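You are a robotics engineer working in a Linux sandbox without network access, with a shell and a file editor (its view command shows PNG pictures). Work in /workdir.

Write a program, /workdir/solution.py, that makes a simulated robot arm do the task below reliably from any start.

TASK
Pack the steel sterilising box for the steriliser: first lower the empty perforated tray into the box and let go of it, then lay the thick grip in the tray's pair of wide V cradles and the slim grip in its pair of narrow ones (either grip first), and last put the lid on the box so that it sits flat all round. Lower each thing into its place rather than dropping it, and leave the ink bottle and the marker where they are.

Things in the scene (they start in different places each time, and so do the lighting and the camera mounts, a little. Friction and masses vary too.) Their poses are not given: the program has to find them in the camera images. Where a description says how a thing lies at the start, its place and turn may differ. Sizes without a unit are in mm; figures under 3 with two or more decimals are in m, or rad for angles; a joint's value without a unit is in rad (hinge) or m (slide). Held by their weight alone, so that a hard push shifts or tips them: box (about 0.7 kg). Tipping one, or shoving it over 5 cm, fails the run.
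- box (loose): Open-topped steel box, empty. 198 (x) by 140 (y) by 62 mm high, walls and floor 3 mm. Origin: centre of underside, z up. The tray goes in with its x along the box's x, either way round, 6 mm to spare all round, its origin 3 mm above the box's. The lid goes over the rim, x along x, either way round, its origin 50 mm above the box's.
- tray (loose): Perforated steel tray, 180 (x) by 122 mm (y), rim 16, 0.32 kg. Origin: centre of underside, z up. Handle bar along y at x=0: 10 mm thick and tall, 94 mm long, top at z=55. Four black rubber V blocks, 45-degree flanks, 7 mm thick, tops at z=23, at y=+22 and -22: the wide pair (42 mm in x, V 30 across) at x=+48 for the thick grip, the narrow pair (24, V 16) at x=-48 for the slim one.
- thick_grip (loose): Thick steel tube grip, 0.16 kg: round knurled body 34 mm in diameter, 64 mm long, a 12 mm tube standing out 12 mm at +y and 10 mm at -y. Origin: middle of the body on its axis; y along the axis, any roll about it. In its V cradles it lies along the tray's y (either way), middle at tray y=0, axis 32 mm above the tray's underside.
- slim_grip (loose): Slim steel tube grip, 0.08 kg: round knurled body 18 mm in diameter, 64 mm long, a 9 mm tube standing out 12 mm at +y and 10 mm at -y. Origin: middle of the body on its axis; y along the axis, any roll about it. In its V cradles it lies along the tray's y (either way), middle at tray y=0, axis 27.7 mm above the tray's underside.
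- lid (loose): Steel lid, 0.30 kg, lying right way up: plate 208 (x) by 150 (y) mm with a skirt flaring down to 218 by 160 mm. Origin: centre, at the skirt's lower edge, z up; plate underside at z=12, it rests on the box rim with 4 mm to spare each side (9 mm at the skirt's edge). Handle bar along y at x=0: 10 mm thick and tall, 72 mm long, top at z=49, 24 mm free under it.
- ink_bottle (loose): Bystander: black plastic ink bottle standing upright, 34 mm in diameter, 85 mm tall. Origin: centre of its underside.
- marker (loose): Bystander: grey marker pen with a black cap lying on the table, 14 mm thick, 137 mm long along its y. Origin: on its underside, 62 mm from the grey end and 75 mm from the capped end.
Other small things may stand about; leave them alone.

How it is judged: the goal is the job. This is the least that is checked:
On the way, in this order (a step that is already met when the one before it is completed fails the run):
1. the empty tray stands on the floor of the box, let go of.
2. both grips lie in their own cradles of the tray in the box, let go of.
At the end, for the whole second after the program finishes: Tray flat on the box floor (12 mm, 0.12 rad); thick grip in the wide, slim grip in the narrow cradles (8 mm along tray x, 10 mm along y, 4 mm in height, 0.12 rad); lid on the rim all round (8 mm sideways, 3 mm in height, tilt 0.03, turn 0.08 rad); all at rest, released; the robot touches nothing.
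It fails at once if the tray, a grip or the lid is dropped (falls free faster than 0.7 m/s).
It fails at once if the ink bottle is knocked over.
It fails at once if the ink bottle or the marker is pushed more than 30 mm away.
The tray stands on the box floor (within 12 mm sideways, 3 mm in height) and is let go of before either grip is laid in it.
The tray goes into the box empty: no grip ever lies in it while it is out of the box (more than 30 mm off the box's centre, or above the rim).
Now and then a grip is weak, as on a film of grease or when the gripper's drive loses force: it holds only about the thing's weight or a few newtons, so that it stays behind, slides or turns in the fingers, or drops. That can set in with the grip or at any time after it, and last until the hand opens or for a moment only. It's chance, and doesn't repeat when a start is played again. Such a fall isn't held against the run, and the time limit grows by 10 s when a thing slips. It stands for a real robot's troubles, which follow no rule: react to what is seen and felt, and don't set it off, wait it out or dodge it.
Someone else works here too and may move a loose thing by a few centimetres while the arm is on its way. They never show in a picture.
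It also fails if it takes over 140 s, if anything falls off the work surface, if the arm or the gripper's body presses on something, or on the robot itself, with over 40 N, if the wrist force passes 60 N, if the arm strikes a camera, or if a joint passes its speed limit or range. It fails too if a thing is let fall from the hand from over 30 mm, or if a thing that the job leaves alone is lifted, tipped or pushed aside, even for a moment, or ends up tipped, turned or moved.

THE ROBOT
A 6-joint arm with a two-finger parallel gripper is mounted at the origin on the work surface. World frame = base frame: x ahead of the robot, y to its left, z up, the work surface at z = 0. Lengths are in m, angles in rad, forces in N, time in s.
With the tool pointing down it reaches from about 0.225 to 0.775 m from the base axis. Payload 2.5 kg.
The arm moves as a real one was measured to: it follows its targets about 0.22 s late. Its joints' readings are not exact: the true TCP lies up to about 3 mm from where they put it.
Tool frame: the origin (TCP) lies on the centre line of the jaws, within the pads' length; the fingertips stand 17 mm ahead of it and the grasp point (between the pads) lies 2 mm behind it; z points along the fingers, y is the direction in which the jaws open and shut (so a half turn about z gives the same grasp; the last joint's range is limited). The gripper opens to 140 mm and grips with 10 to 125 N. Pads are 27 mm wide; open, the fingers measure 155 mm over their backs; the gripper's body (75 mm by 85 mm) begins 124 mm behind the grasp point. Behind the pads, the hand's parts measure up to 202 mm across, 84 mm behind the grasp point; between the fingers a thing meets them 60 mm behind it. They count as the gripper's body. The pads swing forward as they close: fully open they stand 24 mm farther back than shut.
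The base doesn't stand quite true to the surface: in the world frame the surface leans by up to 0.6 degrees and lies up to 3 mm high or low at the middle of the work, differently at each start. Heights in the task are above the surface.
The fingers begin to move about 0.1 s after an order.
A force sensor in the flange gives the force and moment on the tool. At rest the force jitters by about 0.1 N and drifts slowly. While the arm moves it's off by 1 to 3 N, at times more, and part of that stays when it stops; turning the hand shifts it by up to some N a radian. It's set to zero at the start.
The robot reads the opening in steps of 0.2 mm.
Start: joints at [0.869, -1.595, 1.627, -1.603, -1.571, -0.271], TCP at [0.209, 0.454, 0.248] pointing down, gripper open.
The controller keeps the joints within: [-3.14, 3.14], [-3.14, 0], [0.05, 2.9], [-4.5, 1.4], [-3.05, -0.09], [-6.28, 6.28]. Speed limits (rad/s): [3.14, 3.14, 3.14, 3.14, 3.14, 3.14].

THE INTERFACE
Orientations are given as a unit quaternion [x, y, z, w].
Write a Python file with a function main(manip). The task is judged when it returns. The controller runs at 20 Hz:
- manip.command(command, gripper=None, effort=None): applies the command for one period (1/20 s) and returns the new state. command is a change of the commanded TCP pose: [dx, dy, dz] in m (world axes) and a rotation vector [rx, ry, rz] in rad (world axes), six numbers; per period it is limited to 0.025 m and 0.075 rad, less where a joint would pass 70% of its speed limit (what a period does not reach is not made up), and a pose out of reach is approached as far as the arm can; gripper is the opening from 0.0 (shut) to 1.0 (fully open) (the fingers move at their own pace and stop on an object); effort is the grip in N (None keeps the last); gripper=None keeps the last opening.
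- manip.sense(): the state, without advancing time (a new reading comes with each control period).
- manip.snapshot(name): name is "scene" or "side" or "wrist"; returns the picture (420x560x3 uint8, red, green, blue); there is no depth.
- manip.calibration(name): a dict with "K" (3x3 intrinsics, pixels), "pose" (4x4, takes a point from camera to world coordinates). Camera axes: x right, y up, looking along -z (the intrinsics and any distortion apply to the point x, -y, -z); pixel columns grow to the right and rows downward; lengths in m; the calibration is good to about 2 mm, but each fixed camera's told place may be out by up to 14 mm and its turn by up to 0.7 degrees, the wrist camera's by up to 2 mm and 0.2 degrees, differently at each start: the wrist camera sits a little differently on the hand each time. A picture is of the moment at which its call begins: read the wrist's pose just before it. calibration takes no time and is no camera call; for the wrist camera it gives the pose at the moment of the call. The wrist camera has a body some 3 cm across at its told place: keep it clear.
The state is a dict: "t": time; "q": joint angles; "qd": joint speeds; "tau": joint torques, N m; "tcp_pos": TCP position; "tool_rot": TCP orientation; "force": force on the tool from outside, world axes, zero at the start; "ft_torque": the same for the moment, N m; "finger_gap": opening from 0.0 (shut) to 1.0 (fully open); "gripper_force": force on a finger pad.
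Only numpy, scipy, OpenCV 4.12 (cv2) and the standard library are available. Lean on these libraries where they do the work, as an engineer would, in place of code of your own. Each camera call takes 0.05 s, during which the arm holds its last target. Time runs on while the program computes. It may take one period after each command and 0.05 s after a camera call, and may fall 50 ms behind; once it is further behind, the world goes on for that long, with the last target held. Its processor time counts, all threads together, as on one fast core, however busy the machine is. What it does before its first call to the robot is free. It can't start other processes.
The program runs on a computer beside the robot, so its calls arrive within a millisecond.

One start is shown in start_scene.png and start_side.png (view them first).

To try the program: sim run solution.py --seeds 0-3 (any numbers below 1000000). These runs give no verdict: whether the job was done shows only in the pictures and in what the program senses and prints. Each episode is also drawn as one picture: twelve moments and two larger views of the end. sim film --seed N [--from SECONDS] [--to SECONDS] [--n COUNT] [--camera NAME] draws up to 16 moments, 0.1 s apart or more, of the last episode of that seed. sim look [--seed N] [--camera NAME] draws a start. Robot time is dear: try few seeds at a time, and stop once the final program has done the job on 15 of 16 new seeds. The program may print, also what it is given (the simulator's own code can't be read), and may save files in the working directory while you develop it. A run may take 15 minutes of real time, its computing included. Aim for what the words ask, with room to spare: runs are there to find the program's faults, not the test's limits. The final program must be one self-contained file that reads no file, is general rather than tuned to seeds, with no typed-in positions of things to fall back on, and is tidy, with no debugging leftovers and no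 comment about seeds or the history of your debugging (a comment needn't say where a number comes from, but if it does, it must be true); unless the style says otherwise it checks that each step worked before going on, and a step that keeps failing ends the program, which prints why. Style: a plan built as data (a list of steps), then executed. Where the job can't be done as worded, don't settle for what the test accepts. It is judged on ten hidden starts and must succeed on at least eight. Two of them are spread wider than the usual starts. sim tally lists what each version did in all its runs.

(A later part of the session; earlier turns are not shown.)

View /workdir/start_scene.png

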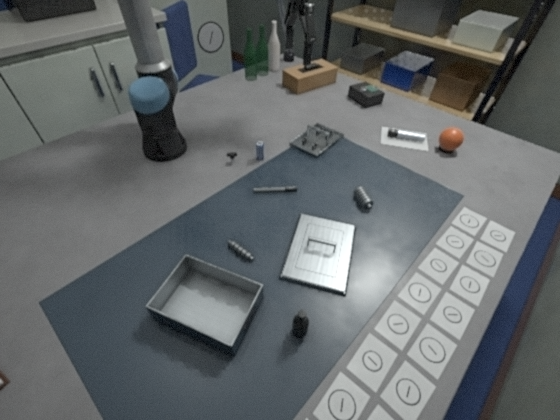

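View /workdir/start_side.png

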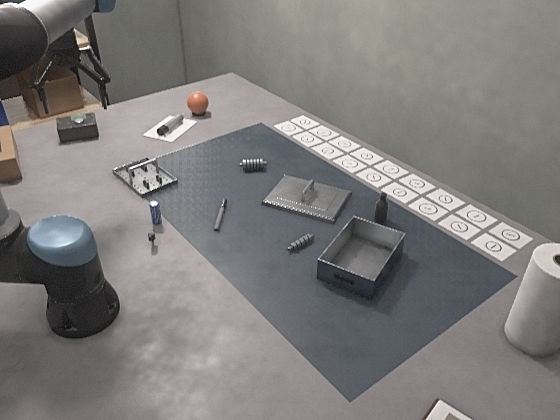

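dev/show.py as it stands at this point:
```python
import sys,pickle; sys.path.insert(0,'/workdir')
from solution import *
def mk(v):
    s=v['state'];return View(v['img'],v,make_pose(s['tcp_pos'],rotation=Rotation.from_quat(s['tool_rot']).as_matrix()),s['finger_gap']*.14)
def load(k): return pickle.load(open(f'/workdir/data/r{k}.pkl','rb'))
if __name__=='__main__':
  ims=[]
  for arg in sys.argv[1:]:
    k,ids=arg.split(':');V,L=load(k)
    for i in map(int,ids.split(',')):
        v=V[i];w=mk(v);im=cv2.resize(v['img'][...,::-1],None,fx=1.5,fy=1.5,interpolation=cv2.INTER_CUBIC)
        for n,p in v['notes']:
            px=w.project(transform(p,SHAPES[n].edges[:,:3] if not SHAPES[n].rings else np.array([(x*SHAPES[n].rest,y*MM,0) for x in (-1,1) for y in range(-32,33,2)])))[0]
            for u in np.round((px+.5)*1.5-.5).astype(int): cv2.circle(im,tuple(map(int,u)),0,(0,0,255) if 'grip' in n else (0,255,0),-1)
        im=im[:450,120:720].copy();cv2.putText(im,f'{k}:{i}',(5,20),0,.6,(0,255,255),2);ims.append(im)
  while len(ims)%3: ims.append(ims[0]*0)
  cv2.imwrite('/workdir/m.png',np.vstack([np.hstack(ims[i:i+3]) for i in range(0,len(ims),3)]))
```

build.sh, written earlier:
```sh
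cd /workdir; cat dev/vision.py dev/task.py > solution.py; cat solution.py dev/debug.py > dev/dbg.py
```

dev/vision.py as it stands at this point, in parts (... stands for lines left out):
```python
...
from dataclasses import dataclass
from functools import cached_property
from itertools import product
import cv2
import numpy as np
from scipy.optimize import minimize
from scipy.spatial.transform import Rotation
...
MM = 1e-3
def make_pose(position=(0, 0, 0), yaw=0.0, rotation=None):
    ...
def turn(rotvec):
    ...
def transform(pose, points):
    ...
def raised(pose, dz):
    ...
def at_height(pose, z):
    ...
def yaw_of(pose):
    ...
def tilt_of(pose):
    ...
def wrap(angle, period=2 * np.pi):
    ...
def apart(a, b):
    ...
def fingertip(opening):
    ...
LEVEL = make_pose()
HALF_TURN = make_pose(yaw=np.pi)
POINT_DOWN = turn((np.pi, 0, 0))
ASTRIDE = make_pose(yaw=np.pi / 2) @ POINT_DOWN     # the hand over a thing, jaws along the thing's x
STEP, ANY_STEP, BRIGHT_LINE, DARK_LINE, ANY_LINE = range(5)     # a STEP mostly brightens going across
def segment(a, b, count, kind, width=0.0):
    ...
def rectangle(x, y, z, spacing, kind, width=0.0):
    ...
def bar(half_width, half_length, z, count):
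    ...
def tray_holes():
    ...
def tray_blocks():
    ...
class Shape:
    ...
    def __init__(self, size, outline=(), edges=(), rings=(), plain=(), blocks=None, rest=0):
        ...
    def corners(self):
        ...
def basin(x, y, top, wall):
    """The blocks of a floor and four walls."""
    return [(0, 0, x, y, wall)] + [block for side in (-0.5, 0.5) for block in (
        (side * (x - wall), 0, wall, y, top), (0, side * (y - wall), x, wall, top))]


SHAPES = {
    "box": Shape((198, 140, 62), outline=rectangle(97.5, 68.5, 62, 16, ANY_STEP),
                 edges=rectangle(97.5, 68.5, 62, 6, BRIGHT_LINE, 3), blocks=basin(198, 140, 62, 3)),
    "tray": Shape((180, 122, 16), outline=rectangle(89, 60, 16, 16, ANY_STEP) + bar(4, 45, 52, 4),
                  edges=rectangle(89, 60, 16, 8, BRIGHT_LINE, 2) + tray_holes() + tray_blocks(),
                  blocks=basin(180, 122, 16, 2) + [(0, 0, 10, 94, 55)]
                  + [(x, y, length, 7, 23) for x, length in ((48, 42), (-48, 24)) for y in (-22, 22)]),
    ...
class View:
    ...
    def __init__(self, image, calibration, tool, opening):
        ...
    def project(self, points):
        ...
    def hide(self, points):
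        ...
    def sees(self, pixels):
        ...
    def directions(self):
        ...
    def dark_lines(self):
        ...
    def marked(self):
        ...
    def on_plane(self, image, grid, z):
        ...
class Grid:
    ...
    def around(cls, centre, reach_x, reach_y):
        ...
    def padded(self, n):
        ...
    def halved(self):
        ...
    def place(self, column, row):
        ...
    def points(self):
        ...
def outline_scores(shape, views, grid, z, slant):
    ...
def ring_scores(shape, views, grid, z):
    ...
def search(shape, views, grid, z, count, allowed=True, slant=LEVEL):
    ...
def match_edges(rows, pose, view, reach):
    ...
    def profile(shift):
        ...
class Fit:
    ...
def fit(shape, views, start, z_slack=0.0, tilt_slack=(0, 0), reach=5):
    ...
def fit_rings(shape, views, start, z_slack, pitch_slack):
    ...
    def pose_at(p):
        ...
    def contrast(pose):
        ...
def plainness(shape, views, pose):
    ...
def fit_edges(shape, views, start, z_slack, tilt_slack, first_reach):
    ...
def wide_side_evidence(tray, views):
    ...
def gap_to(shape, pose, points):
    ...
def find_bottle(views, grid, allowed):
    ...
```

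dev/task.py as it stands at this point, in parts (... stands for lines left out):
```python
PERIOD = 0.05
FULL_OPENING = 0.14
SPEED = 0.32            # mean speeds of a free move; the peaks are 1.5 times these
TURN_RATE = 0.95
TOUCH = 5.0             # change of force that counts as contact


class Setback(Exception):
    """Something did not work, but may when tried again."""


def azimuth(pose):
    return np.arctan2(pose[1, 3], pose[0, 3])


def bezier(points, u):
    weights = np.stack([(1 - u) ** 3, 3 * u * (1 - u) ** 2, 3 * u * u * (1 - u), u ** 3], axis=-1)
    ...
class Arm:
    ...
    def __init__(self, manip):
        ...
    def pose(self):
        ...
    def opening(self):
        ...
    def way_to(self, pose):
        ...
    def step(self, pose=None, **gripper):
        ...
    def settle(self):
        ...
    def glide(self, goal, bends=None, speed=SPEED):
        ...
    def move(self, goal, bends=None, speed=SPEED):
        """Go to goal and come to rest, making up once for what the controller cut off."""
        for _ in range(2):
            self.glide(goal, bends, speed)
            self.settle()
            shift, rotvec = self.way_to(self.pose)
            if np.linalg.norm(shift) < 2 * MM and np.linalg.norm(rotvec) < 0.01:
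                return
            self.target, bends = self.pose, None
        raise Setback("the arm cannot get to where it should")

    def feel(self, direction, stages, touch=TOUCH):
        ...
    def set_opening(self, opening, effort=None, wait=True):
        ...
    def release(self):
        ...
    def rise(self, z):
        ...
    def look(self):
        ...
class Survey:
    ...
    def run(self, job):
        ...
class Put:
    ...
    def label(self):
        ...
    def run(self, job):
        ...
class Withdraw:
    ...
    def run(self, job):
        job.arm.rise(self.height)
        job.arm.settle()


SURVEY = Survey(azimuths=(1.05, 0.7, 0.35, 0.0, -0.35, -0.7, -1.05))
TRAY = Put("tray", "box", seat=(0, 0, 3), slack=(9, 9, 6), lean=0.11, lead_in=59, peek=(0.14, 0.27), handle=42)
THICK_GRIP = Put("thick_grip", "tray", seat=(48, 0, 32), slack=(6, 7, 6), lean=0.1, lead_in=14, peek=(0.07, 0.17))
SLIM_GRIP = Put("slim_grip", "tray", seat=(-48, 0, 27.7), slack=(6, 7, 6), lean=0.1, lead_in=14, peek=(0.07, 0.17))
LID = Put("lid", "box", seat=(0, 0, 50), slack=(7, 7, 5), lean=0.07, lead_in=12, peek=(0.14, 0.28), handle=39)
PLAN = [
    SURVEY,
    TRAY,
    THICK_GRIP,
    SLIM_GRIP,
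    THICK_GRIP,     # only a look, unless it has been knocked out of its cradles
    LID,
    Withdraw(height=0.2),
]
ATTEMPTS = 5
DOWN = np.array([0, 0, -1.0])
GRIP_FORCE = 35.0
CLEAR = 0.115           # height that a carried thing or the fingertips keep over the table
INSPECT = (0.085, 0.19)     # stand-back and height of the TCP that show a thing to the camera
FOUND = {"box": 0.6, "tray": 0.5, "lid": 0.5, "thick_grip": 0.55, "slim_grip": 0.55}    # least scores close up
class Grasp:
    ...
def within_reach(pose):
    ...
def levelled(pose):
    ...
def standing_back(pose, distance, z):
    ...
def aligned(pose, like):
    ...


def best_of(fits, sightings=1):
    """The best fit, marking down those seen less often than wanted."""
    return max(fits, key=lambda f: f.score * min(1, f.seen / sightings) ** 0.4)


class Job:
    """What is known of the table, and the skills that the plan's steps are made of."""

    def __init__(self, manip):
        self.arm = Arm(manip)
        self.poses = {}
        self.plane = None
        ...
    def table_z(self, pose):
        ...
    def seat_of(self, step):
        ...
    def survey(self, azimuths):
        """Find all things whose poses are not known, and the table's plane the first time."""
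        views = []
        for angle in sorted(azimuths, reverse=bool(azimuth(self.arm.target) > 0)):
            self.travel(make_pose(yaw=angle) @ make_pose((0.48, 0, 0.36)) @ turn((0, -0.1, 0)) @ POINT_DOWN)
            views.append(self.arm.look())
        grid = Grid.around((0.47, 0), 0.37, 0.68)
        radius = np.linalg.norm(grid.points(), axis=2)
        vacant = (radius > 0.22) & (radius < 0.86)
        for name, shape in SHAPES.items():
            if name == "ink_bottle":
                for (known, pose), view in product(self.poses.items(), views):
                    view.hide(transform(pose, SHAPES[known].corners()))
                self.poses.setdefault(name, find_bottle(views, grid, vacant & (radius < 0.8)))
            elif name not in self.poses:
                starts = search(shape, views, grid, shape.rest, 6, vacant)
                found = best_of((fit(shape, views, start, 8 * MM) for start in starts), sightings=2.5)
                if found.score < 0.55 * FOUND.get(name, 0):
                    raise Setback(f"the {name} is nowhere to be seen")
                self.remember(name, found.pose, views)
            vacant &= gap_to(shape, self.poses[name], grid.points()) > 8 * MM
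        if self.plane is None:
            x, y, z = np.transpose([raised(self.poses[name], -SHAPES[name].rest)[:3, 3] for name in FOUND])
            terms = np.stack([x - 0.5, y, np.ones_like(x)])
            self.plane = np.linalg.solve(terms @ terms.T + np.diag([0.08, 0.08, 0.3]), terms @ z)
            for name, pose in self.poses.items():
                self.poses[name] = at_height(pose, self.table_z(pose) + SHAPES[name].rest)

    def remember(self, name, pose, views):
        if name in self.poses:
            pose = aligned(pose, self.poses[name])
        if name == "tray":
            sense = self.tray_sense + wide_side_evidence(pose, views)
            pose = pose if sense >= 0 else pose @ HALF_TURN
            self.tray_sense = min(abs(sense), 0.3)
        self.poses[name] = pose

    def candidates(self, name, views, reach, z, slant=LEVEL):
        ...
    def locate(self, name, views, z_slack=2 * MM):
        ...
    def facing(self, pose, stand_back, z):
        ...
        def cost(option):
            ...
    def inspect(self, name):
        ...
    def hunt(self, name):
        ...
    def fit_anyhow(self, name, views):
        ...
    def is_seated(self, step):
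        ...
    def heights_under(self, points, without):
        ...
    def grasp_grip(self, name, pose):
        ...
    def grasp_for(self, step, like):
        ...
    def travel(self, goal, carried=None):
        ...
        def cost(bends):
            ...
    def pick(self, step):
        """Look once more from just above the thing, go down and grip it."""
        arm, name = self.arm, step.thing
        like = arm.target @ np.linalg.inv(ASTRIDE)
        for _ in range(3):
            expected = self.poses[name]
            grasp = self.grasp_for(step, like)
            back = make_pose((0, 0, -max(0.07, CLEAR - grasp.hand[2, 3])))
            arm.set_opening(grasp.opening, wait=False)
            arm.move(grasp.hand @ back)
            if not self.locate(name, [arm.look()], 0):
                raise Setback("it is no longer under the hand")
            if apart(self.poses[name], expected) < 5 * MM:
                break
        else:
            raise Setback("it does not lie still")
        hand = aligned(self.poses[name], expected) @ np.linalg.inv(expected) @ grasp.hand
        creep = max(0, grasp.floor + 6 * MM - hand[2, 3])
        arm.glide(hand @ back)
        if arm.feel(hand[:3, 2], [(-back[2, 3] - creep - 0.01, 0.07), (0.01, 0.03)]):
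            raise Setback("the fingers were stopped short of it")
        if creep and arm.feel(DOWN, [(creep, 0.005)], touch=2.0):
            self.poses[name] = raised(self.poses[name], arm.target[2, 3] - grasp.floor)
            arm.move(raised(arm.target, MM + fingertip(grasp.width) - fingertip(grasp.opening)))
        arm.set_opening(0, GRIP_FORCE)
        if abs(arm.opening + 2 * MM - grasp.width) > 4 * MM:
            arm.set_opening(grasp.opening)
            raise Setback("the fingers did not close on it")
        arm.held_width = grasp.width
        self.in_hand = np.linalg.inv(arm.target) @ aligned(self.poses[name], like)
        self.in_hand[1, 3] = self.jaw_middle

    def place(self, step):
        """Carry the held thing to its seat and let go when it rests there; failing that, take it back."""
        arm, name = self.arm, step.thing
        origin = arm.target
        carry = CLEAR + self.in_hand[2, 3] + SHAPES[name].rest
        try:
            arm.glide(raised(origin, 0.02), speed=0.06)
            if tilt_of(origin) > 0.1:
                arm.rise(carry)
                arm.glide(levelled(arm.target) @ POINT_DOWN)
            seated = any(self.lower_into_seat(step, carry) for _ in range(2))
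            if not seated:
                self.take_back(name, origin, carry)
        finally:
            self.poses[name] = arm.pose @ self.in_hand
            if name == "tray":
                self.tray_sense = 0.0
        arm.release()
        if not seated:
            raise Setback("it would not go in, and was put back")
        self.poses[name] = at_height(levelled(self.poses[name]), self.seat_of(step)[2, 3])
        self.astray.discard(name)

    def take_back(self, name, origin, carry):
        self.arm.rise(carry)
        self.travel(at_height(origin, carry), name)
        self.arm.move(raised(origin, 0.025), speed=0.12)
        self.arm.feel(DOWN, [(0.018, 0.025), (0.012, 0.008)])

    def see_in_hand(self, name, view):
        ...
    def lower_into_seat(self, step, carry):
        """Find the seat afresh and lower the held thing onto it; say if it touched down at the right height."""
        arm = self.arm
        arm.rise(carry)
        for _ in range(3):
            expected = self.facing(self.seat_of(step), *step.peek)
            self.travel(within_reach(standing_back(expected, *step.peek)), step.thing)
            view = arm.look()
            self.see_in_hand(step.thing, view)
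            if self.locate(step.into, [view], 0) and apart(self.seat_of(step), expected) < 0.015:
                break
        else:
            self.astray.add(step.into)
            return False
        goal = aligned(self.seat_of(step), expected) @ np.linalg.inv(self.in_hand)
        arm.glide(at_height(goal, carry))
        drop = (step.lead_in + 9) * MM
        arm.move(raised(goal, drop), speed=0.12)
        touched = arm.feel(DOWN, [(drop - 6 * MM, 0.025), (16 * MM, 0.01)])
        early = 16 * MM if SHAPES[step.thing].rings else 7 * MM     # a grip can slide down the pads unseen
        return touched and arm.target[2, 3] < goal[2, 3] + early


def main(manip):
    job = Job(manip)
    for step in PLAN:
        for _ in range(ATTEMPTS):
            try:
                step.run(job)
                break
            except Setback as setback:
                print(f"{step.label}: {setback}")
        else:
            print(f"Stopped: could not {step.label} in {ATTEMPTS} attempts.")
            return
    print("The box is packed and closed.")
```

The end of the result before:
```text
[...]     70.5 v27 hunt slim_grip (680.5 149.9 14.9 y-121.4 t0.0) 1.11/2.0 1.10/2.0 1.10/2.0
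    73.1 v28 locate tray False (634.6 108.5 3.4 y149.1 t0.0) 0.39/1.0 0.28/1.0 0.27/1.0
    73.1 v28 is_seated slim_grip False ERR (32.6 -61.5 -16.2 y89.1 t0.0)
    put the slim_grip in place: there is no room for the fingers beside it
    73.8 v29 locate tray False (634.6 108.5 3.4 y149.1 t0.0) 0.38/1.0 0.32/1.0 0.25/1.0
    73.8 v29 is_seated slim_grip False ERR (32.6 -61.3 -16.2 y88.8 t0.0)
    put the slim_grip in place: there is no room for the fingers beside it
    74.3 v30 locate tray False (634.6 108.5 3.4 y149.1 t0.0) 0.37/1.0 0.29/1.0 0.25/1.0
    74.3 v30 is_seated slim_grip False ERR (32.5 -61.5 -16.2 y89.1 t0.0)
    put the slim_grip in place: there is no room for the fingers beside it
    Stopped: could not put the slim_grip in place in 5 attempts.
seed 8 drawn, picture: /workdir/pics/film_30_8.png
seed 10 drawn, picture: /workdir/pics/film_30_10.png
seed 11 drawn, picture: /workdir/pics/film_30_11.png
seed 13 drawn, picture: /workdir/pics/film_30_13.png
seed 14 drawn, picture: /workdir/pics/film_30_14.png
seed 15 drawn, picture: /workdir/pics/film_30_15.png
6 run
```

```bash
cd /workdir; python3 - <<'E'
import pickle,numpy as np
for k,ts in((20447,(18.8,26.1)),(4535,(20.6,)),(93749,(85.1,)),(78464,(70.5,)),(87350,(44.1,))):
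    V,L=pickle.load(open(f'data/r{k}.pkl','rb'))
    for t in ts:
        i=max(i for i,s in enumerate(L) if s['t']<t and s['gripper_force']>0 and L[i-1]['gripper_force']==0 and L[i-3]['finger_gap']>.15)
        print(k,t,L[i]['t']);S=L[i-1:i+30]
        print(' z',[round(s['tcp_pos'][2]*1e3) for s in S]);print(' F',[round(float(s['force'][2]),1) for s in S]);print(' g',[round(s['gripper_force']) for s in S]);print(' o',[round(s['finger_gap']*140) for s in S])
E
python3 dev/show.py 20447:21,22,23 78464:24,25,28; sim film --seed 8 --from 49.4 --to 53 --n 12 --camera side
```

View /workdir/m.png

```text
20447 18.8 15.7583
 z [44, 44, 44, 44, 44, 44, 45, 46, 49, 52, 55, 57, 60, 64, 69, 77, 86, 97, 109, 120, 130, 138, 145, 152, 160, 170, 182, 197, 212, 228, 243]
 F [-0.0, 4.8, 2.1, 2.0, -0.2, -3.4, -4.3, -3.9, -3.8, -3.7, -3.0, -2.9, -4.4, -4.6, -5.5, -4.6, -3.5, -2.7, -0.2, -0.5, 1.2, 0.6, 0.3, -1.6, -1.7, -0.8, -1.1, 0.7, 0.9, 1.1, 1.7]
 g [0, 37, 36, 36, 36, 36, 36, 36, 36, 36, 36, 36, 36, 36, 36, 35, 29, 20, 0, 0, 0, 0, 0, 0, 0, 0, 0, 0, 0, 0, 0]
 o [12, 9, 9, 9, 9, 9, 9, 9, 9, 9, 9, 9, 9, 9, 9, 9, 9, 9, 1, 0, 0, 10, 22, 35, 47, 60, 72, 85, 97, 110, 122]
20447 26.1 23.1083
 z [43, 43, 43, 43, 43, 43, 44, 46, 48, 51, 54, 57, 59, 63, 69, 76, 86, 97, 108, 117, 125, 132, 141, 151, 164, 178, 194, 211, 227, 243, 257]
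 F [0.6, 5.4, 2.7, 2.8, 0.3, -3.3, -3.6, -3.9, -3.4, -3.8, -2.8, -3.5, -3.7, -3.2, -3.7, -2.2, -1.6, -1.1, 0.4, 0.8, -1.0, -0.8, -1.5, -1.7, -1.5, -1.1, -1.1, -0.1, 0.4, 0.5, 1.1]
 g [0, 37, 36, 36, 36, 36, 36, 36, 36, 36, 36, 36, 36, 33, 25, 0, 0, 0, 0, 0, 0, 0, 0, 0, 0, 0, 0, 0, 0, 0, 0]
 o [12, 9, 9, 9, 9, 9, 9, 9, 9, 9, 9, 9, 9, 9, 9, 6, 0, 0, 0, 10, 22, 35, 47, 60, 72, 85, 97, 110, 122, 135, 140]
4535 20.6 17.2833
 z [45, 45, 45, 45, 45, 45, 45, 46, 48, 50, 53, 56, 59, 62, 66, 71, 78, 88, 98, 106, 113, 119, 123, 126, 129, 131, 134, 137, 144, 153, 164]
 F [0.3, 0.5, 1.7, 3.6, 3.4, 1.1, -2.1, -1.2, -0.9, -1.1, -1.0, -1.0, -0.7, -1.0, -1.1, -2.0, -0.8, -0.5, 0.4, 1.4, 0.3, 0.5, 0.2, 0.2, -0.3, -0.6, -1.3, -1.6, -1.4, -2.9, -1.4]
 g [0, 3, 35, 35, 35, 35, 34, 11, 8, 8, 7, 7, 6, 6, 5, 7, 0, 0, 0, 0, 0, 0, 0, 0, 0, 0, 0, 0, 0, 0, 0]
 o [24, 12, 9, 9, 9, 9, 9, 10, 10, 10, 10, 10, 10, 10, 10, 9, 3, 0, 0, 0, 0, 0, 0, 0, 0, 10, 22, 35, 47, 60, 72]
93749 85.1 81.7833
 z [41, 42, 42, 42, 42, 42, 42, 44, 47, 50, 53, 55, 58, 62, 67, 75, 84, 94, 103, 110, 116, 121, 125, 128, 131, 133, 137, 143, 152, 164, 178]
 F [0.2, 3.3, 2.4, 2.4, 0.8, -2.6, -2.7, -2.6, -2.9, -2.5, -2.5, -2.4, -2.5, -3.0, -3.1, -1.9, -2.1, 0.1, 0.1, 0.5, -0.2, -0.9, 0.0, -0.2, -0.2, -1.5, -2.4, -1.5, -2.2, -1.9, -1.9]
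 g [0, 36, 36, 36, 36, 35, 28, 20, 19, 18, 16, 15, 15, 13, 18, 0, 0, 0, 0, 0, 0, 0, 0, 0, 0, 0, 0, 0, 0, 0, 0]
 o [12, 9, 9, 9, 9, 9, 9, 9, 9, 9, 9, 9, 9, 9, 8, 0, 0, 0, 0, 0, 0, 0, 0, 0, 10, 22, 35, 47, 60, 72, 85]
78464 70.5 67.3667
 z [39, 39, 39, 39, 39, 39, 40, 40, 42, 44, 47, 50, 53, 56, 61, 68, 77, 88, 98, 108, 115, 121, 128, 134, 141, 147, 153, 158, 164, 173, 186]
 F [0.7, 0.9, 2.5, 2.4, 2.2, 0.9, -2.7, -3.6, -4.2, -4.0, -4.2, -3.4, -4.3, -4.5, -5.4, -6.4, -6.3, -3.4, -4.2, -2.6, -2.4, -5.3, -3.8, 2.6, -1.6, -1.9, 1.0, -0.7, -1.9, -1.9, -0.8]
 g [0, 35, 34, 34, 34, 34, 34, 34, 34, 34, 34, 34, 34, 34, 34, 34, 34, 35, 35, 35, 34, 34, 35, 13, 18, 5, 0, 0, 0, 0, 0]
 o [30, 20, 19, 19, 19, 19, 19, 19, 19, 19, 19, 19, 19, 19, 19, 19, 19, 19, 19, 19, 19, 18, 18, 2, 1, 0, 10, 23, 35, 48, 60]
87350 44.1 40.9
 z [19, 19, 20, 20, 20, 20, 20, 21, 22, 25, 28, 31, 34, 36, 40, 46, 54, 63, 74, 83, 92, 100, 108, 115, 121, 126, 130, 135, 142, 152, 164]
 F [0.2, 1.2, 2.1, 2.8, 2.7, 0.8, -1.5, -1.0, -1.6, -1.5, -1.8, -0.8, -1.0, -1.2, -0.7, 2.1, -2.1, -1.8, -0.2, 0.1, -0.2, -0.1, -0.8, 0.1, -0.2, -0.6, -0.8, -1.8, -2.5, -1.7, -3.2]
 g [0, 3, 45, 45, 45, 45, 14, 5, 4, 3, 3, 3, 3, 1, 2, 3, 0, 0, 0, 0, 0, 0, 0, 0, 0, 0, 0, 0, 0, 0, 0]
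 o [46, 34, 31, 31, 31, 31, 33, 34, 34, 34, 34, 34, 34, 33, 32, 25, 6, 0, 0, 0, 0, 0, 0, 0, 0, 10, 22, 35, 47, 60, 72]
picture: /workdir/pics/part_0_8.png
```

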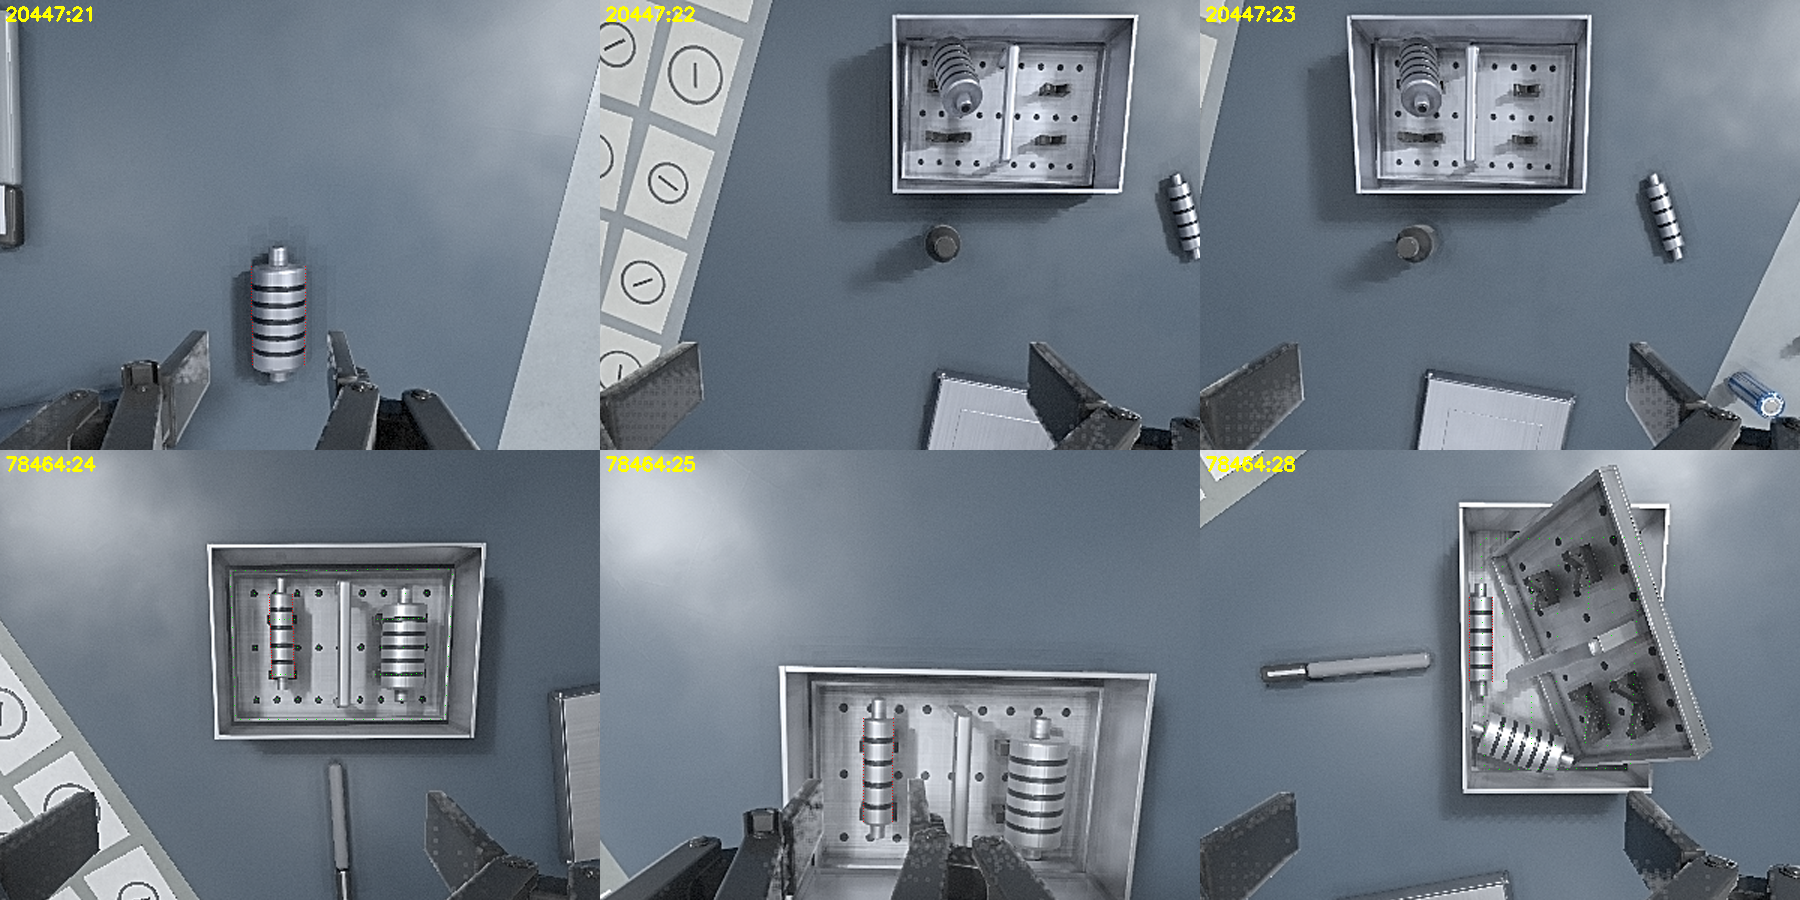

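```bash
cd /workdir; python3 - <<'E'
def rep(a,b):
    global s
    assert a in s,a
    s=s.replace(a,b)
s=open('dev/vision.py').read()
rep('''                  blocks=basin(180, 122, 16, 2)''','''                  # The V blocks count as thicker than they are, so that the pads keep midway between them.
                  blocks=basin(180, 122, 16, 2)''')
rep("(x, y, length, 7, 23)","(x, y, length, 11, 23)")
open('dev/vision.py','w').write(s)
s=open('dev/task.py').read()
rep("if abs(arm.opening + 2 * MM - grasp.width) > 4 * MM:","if not -5.5 * MM < arm.opening - grasp.width < 0.3 * MM:    # the pads give by a few mm")
s=s.replace("slack=(6, 7, 6)","slack=(6, 8, 6)")
rep("lean=0.1, lead_in=14, peek=(0.07, 0.17))\nSLIM","lean=0.1, lead_in=20, peek=(0.07, 0.17))\nSLIM")
rep("raised(origin, 0.025), speed=0.12)\n        self.arm.feel(DOWN, [(0.018, 0.025)","raised(origin, 0.035), speed=0.12)\n        self.arm.feel(DOWN, [(0.028, 0.025)")
rep('''            seated = any(self.lower_into_seat(step, carry) for _ in range(2))
''','''            try:
                seated = any(self.lower_into_seat(step, carry) for _ in range(2))
            except OutOfReach:
                seated = False
''')
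rep('''def azimuth(''','''class OutOfReach(Setback):
    """The arm did not arrive where it was sent."""


def azimuth(''')
rep('raise Setback("the arm cannot get','raise OutOfReach("the arm cannot get')
rep('''        arm.glide(at_height(goal, carry))
''','''        if tilt_of(goal) > 0.45:
            return False
        arm.glide(at_height(goal, carry))
''')
rep('''                print(f"{step.label}: {setback}")
''','''                print(f"{step.label}: {setback}")
                if job.arm.held_width:
                    print("Stopped: there is no safe way to set down what the hand holds.")
                    return
''')
a=s.index("        for name, shape in SHAPES.items():\n            if name == \"ink_bottle\"");b=s.index("    def remember")
s=s[:a]+'''        for name in FOUND:
            if name not in self.poses:
                found = find_lying(SHAPES[name], views, grid, vacant)
                if found.score < 0.55 * FOUND[name]:
                    raise Setback(f"the {name} is nowhere to be seen")
                self.remember(name, found.pose, views)
            vacant &= gap_to(SHAPES[name], self.poses[name], grid.points()) > 8 * MM
        if self.plane is None:
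            self.find_bystanders(views, grid, vacant & (radius < 0.8))
            self.fit_table()

    def find_bystanders(self, views, grid, vacant):
        for name, pose in self.poses.items():
            vacant = vacant & (gap_to(SHAPES[name], pose, grid.points()) > 0.02)
            for view in views:
                view.hide(transform(pose, SHAPES[name].corners()))
        self.poses["marker"] = find_lying(SHAPES["marker"], views, grid, vacant).pose
        self.poses["ink_bottle"] = find_bottle(views, grid, vacant)

    def fit_table(self):
        """Fit a nearly level plane to the things' heights, and set them all on it."""
        x, y, z = np.transpose([raised(self.poses[name], -SHAPES[name].rest)[:3, 3] for name in FOUND])
        terms = np.stack([x - 0.5, y, np.ones_like(x)])
        self.plane = np.linalg.solve(terms @ terms.T + np.diag([0.08, 0.08, 0.3]), terms @ z)
        for name, pose in self.poses.items():
            self.poses[name] = at_height(pose, self.table_z(pose) + SHAPES[name].rest)

'''+s[b:]
rep('''class Job:''','''def find_lying(shape, views, grid, vacant):
    """The best match on the table; one that several views agree on beats a flat look-alike."""
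    starts = search(shape, views, grid, shape.rest, 8, vacant)
    return best_of((fit(shape, views, start, 8 * MM) for start in starts), sightings=2.5)


class Job:''')
rep('''        like = arm.target @ np.linalg.inv(ASTRIDE)
''','''        like = arm.target @ np.linalg.inv(ASTRIDE)
        for other in () if step.handle else ("box", "lid"):     # neighbours that the fingers must miss
            if gap_to(SHAPES[other], self.poses[other], self.poses[name][:2, 3]) < 0.08:
                self.locate(other, self.views, 0)
''')
rep('''        """Find all things whose poses are not known, and the table's plane the first time."""''','''        """Find the parts whose poses are not known; the first time, also the bystanders and the table."""''')
open('dev/task.py','w').write(s)
E
sh dev/build.sh; sim run dev/drop.py --seeds 15-18 > run4.txt; grep -vE 'feel |locate.*True|see_in|seat .*True' run4.txt | cut -c1-280
```

```text
seed 15: ran (78.78 s, 2.38 s of it while the program computed)
  peaks (forces smoothed over 0.04 s; joint_speed as a share of its limit): {'wrist_N': 8.88, 'joint_speed': 0.59}
  printed:
    key 78464
    7.8 v6 survey box(629.6 112.3 1.3 y149.0 t0.0) tray(461.2 -327.6 -1.1 y131.4 t0.0) lid(420.6 354.9 2.9 y158.7 t0.0) thick_grip(554.5 -42.5 17.5 y124.5 t0.0) slim_grip(418.8 163.3 10.8 y93.5 t0.0) marker(540.9 -309.3 5.9 y73.7 t0.0) ink_bottle(676.0 -173.0 -0.4 y0.0 t0.0)
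    17.4 INJECT [ 399. -198.  176.]
    put the tray in place: it slipped out of the fingers
    19.9 v10 hunt tray (391.5 -137.2 -2.3 y135.0 t0.0) 0.95/2.0 0.95/2.0 0.46/2.0
    34.7 v14 is_seated tray True ERR (-0.3 -0.8 -1.2 y-0.0 t0.2)
    47.0 v18 is_seated thick_grip True ERR (0.5 0.3 0.0 y0.6 t0.0)
    58.1 INJECT [700. 123. 157.]
    put the slim_grip in place: it slipped out of the fingers
    60.8 v23 hunt slim_grip (676.7 85.9 29.8 y149.2 t0.0) 1.03/2.0 1.03/2.0 1.03/2.0
    62.2 v24 is_seated slim_grip True ERR (-0.0 -1.7 0.0 y-0.1 t0.0)
    63.3 v25 is_seated thick_grip True ERR (0.1 0.3 -0.0 y0.2 t0.0)
    77.2 v30 is_seated lid True ERR (0.2 -2.7 -1.4 y0.1 t0.9)
    The box is packed and closed.
seed 16: ran (97.64 s, 2.04 s of it while the program computed)
  peaks (forces smoothed over 0.04 s; joint_speed as a share of its limit): {'wrist_N': 29.59, 'joint_speed': 0.43}; upsets: ['tray was moved 20 mm at 12.1 s']
  printed:
    key 7978
    7.8 v6 survey box(336.0 -402.1 5.6 y169.8 t0.0) tray(507.1 281.9 5.0 y-138.5 t0.0) lid(689.8 30.4 4.0 y70.0 t0.0) thick_grip(597.7 -208.2 21.3 y64.2 t0.0) slim_grip(487.5 88.8 14.0 y2.7 t0.0) marker(656.7 182.8 11.2 y156.6 t0.0) ink_bottle(649.0 232.0 4.3 y0.0 t0.0)
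    29.0 v11 is_seated tray True ERR (-0.5 -0.5 -0.1 y-0.0 t0.7)
    39.8 INJECT [ 291. -393.   69.]
    40.2 v14 lower_into_seat thick_grip False dz 17.3
    45.4 v16 is_seated thick_grip False ERR (0.4 -8.2 0.1 y-0.3 t0.0)
    put the thick_grip in place: it does not sit in its place
    46.1 v17 is_seated thick_grip False ERR (0.1 -8.2 0.1 y0.1 t0.0)
    56.0 v20 is_seated thick_grip True ERR (0.2 -0.5 0.0 y0.2 t0.0)
    71.8 v24 is_seated slim_grip True ERR (0.0 -0.5 0.0 y0.3 t0.0)
    72.8 v25 is_seated thick_grip True ERR (0.2 -0.5 0.0 y0.0 t0.0)
    81.4 INJECT [ 381. -235.  270.]
    put the lid in place: it slipped out of the fingers
    83.7 v29 hunt lid (360.5 -271.3 35.8 y170.9 t21.8) 0.82/2.0 0.53/2.0 0.50/2.0
    96.1 v34 is_seated lid True ERR (-0.7 -0.3 -0.4 y0.2 t0.6)
    The box is packed and closed.
seed 17: ran (78.83 s, 2.33 s of it while the program computed)
  peaks (forces smoothed over 0.04 s; joint_speed as a share of its limit): {'wrist_N': 29.18, 'joint_speed': 0.57}
  printed:
    key 95797
    7.8 v6 survey box(583.9 -56.7 2.4 y171.2 t0.0) tray(528.8 -358.6 1.5 y-125.9 t0.0) lid(348.5 274.4 3.3 y11.4 t0.0) thick_grip(630.7 -238.0 18.9 y59.7 t0.0) slim_grip(451.4 -237.9 10.8 y14.9 t0.0) marker(704.0 -94.7 9.4 y170.4 t0.0) ink_bottle(493.0 106.0 2.9 y0.0 t0.0)
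    24.2 v10 is_seated tray True ERR (0.2 -0.2 0.2 y0.1 t0.6)
    37.7 v14 is_seated thick_grip True ERR (-0.0 -0.5 0.0 y0.7 t0.0)
    49.6 INJECT [630. -65.  64.]
    put the slim_grip in place: it slipped out of the fingers
    52.7 v19 hunt slim_grip (631.0 -65.1 36.3 y171.1 t0.0) 1.04/2.0 1.04/2.0 1.04/2.0
    54.0 v20 is_seated slim_grip True ERR (-0.0 -0.6 0.0 y-0.5 t0.0)
    55.1 v21 is_seated thick_grip True ERR (0.2 -0.4 0.0 y-0.3 t0.0)
    62.1 INJECT [484. 294. 192.]
    put the lid in place: it slipped out of the fingers
    64.6 v25 hunt lid (552.2 276.1 7.0 y-178.9 t0.0) 0.81/2.0 0.79/2.0 0.50/2.0
    77.3 v30 is_seated lid True ERR (0.4 -0.8 1.9 y0.1 t1.3)
    The box is packed and closed.
seed 18: ran (81.44 s, 2.64 s of it while the program computed)
  peaks (forces smoothed over 0.04 s; joint_speed as a share of its limit): {'wrist_N': 8.63, 'joint_speed': 0.56}; upsets: ['tray was moved 35 mm at 11.0 s']
  printed:
    key 88056
    7.8 v6 survey box(693.6 -22.7 5.7 y151.6 t0.0) tray(524.2 -450.2 5.3 y-171.6 t0.0) lid(554.1 276.9 5.4 y89.7 t0.0) thick_grip(411.3 -172.5 22.1 y8.2 t0.0) slim_grip(589.5 -234.7 14.5 y7.0 t0.0) marker(646.5 356.5 12.6 y151.1 t0.0) ink_bottle(709.0 247.0 5.7 y0.0 t0.0)
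    26.1 v11 is_seated tray True ERR (0.1 -0.2 -0.9 y0.2 t0.5)
    39.2 v15 is_seated thick_grip True ERR (-0.5 -2.0 -0.0 y0.0 t0.0)
    50.4 INJECT [653.  -1.  71.]
    put the slim_grip in place: it slipped out of the fingers
    53.3 v20 hunt slim_grip (652.4 -1.1 40.8 y-28.9 t0.0) 0.99/2.0 0.99/2.0 0.99/2.0
    54.8 v21 is_seated slim_grip True ERR (0.1 0.4 0.0 y-0.6 t0.0)
    55.8 v22 is_seated thick_grip True ERR (-0.3 -1.8 -0.0 y0.3 t0.0)
    64.9 INJECT [ 626. -147.  279.]
    put the lid in place: it slipped out of the fingers
    67.2 v27 hunt lid (636.0 -148.8 37.6 y-26.2 t24.0) 0.80/2.0 0.56/2.0 0.53/2.0
    79.9 v32 is_seated lid True ERR (0.3 -0.8 0.9 y0.1 t0.5)
    The box is packed and closed.
seed 15 drawn, picture: /workdir/pics/film_34_15.png
seed 16 drawn, picture: /workdir/pics/film_34_16.png
seed 17 drawn, picture: /workdir/pics/film_34_17.png
seed 18 drawn, picture: /workdir/pics/film_34_18.png
4 run
```

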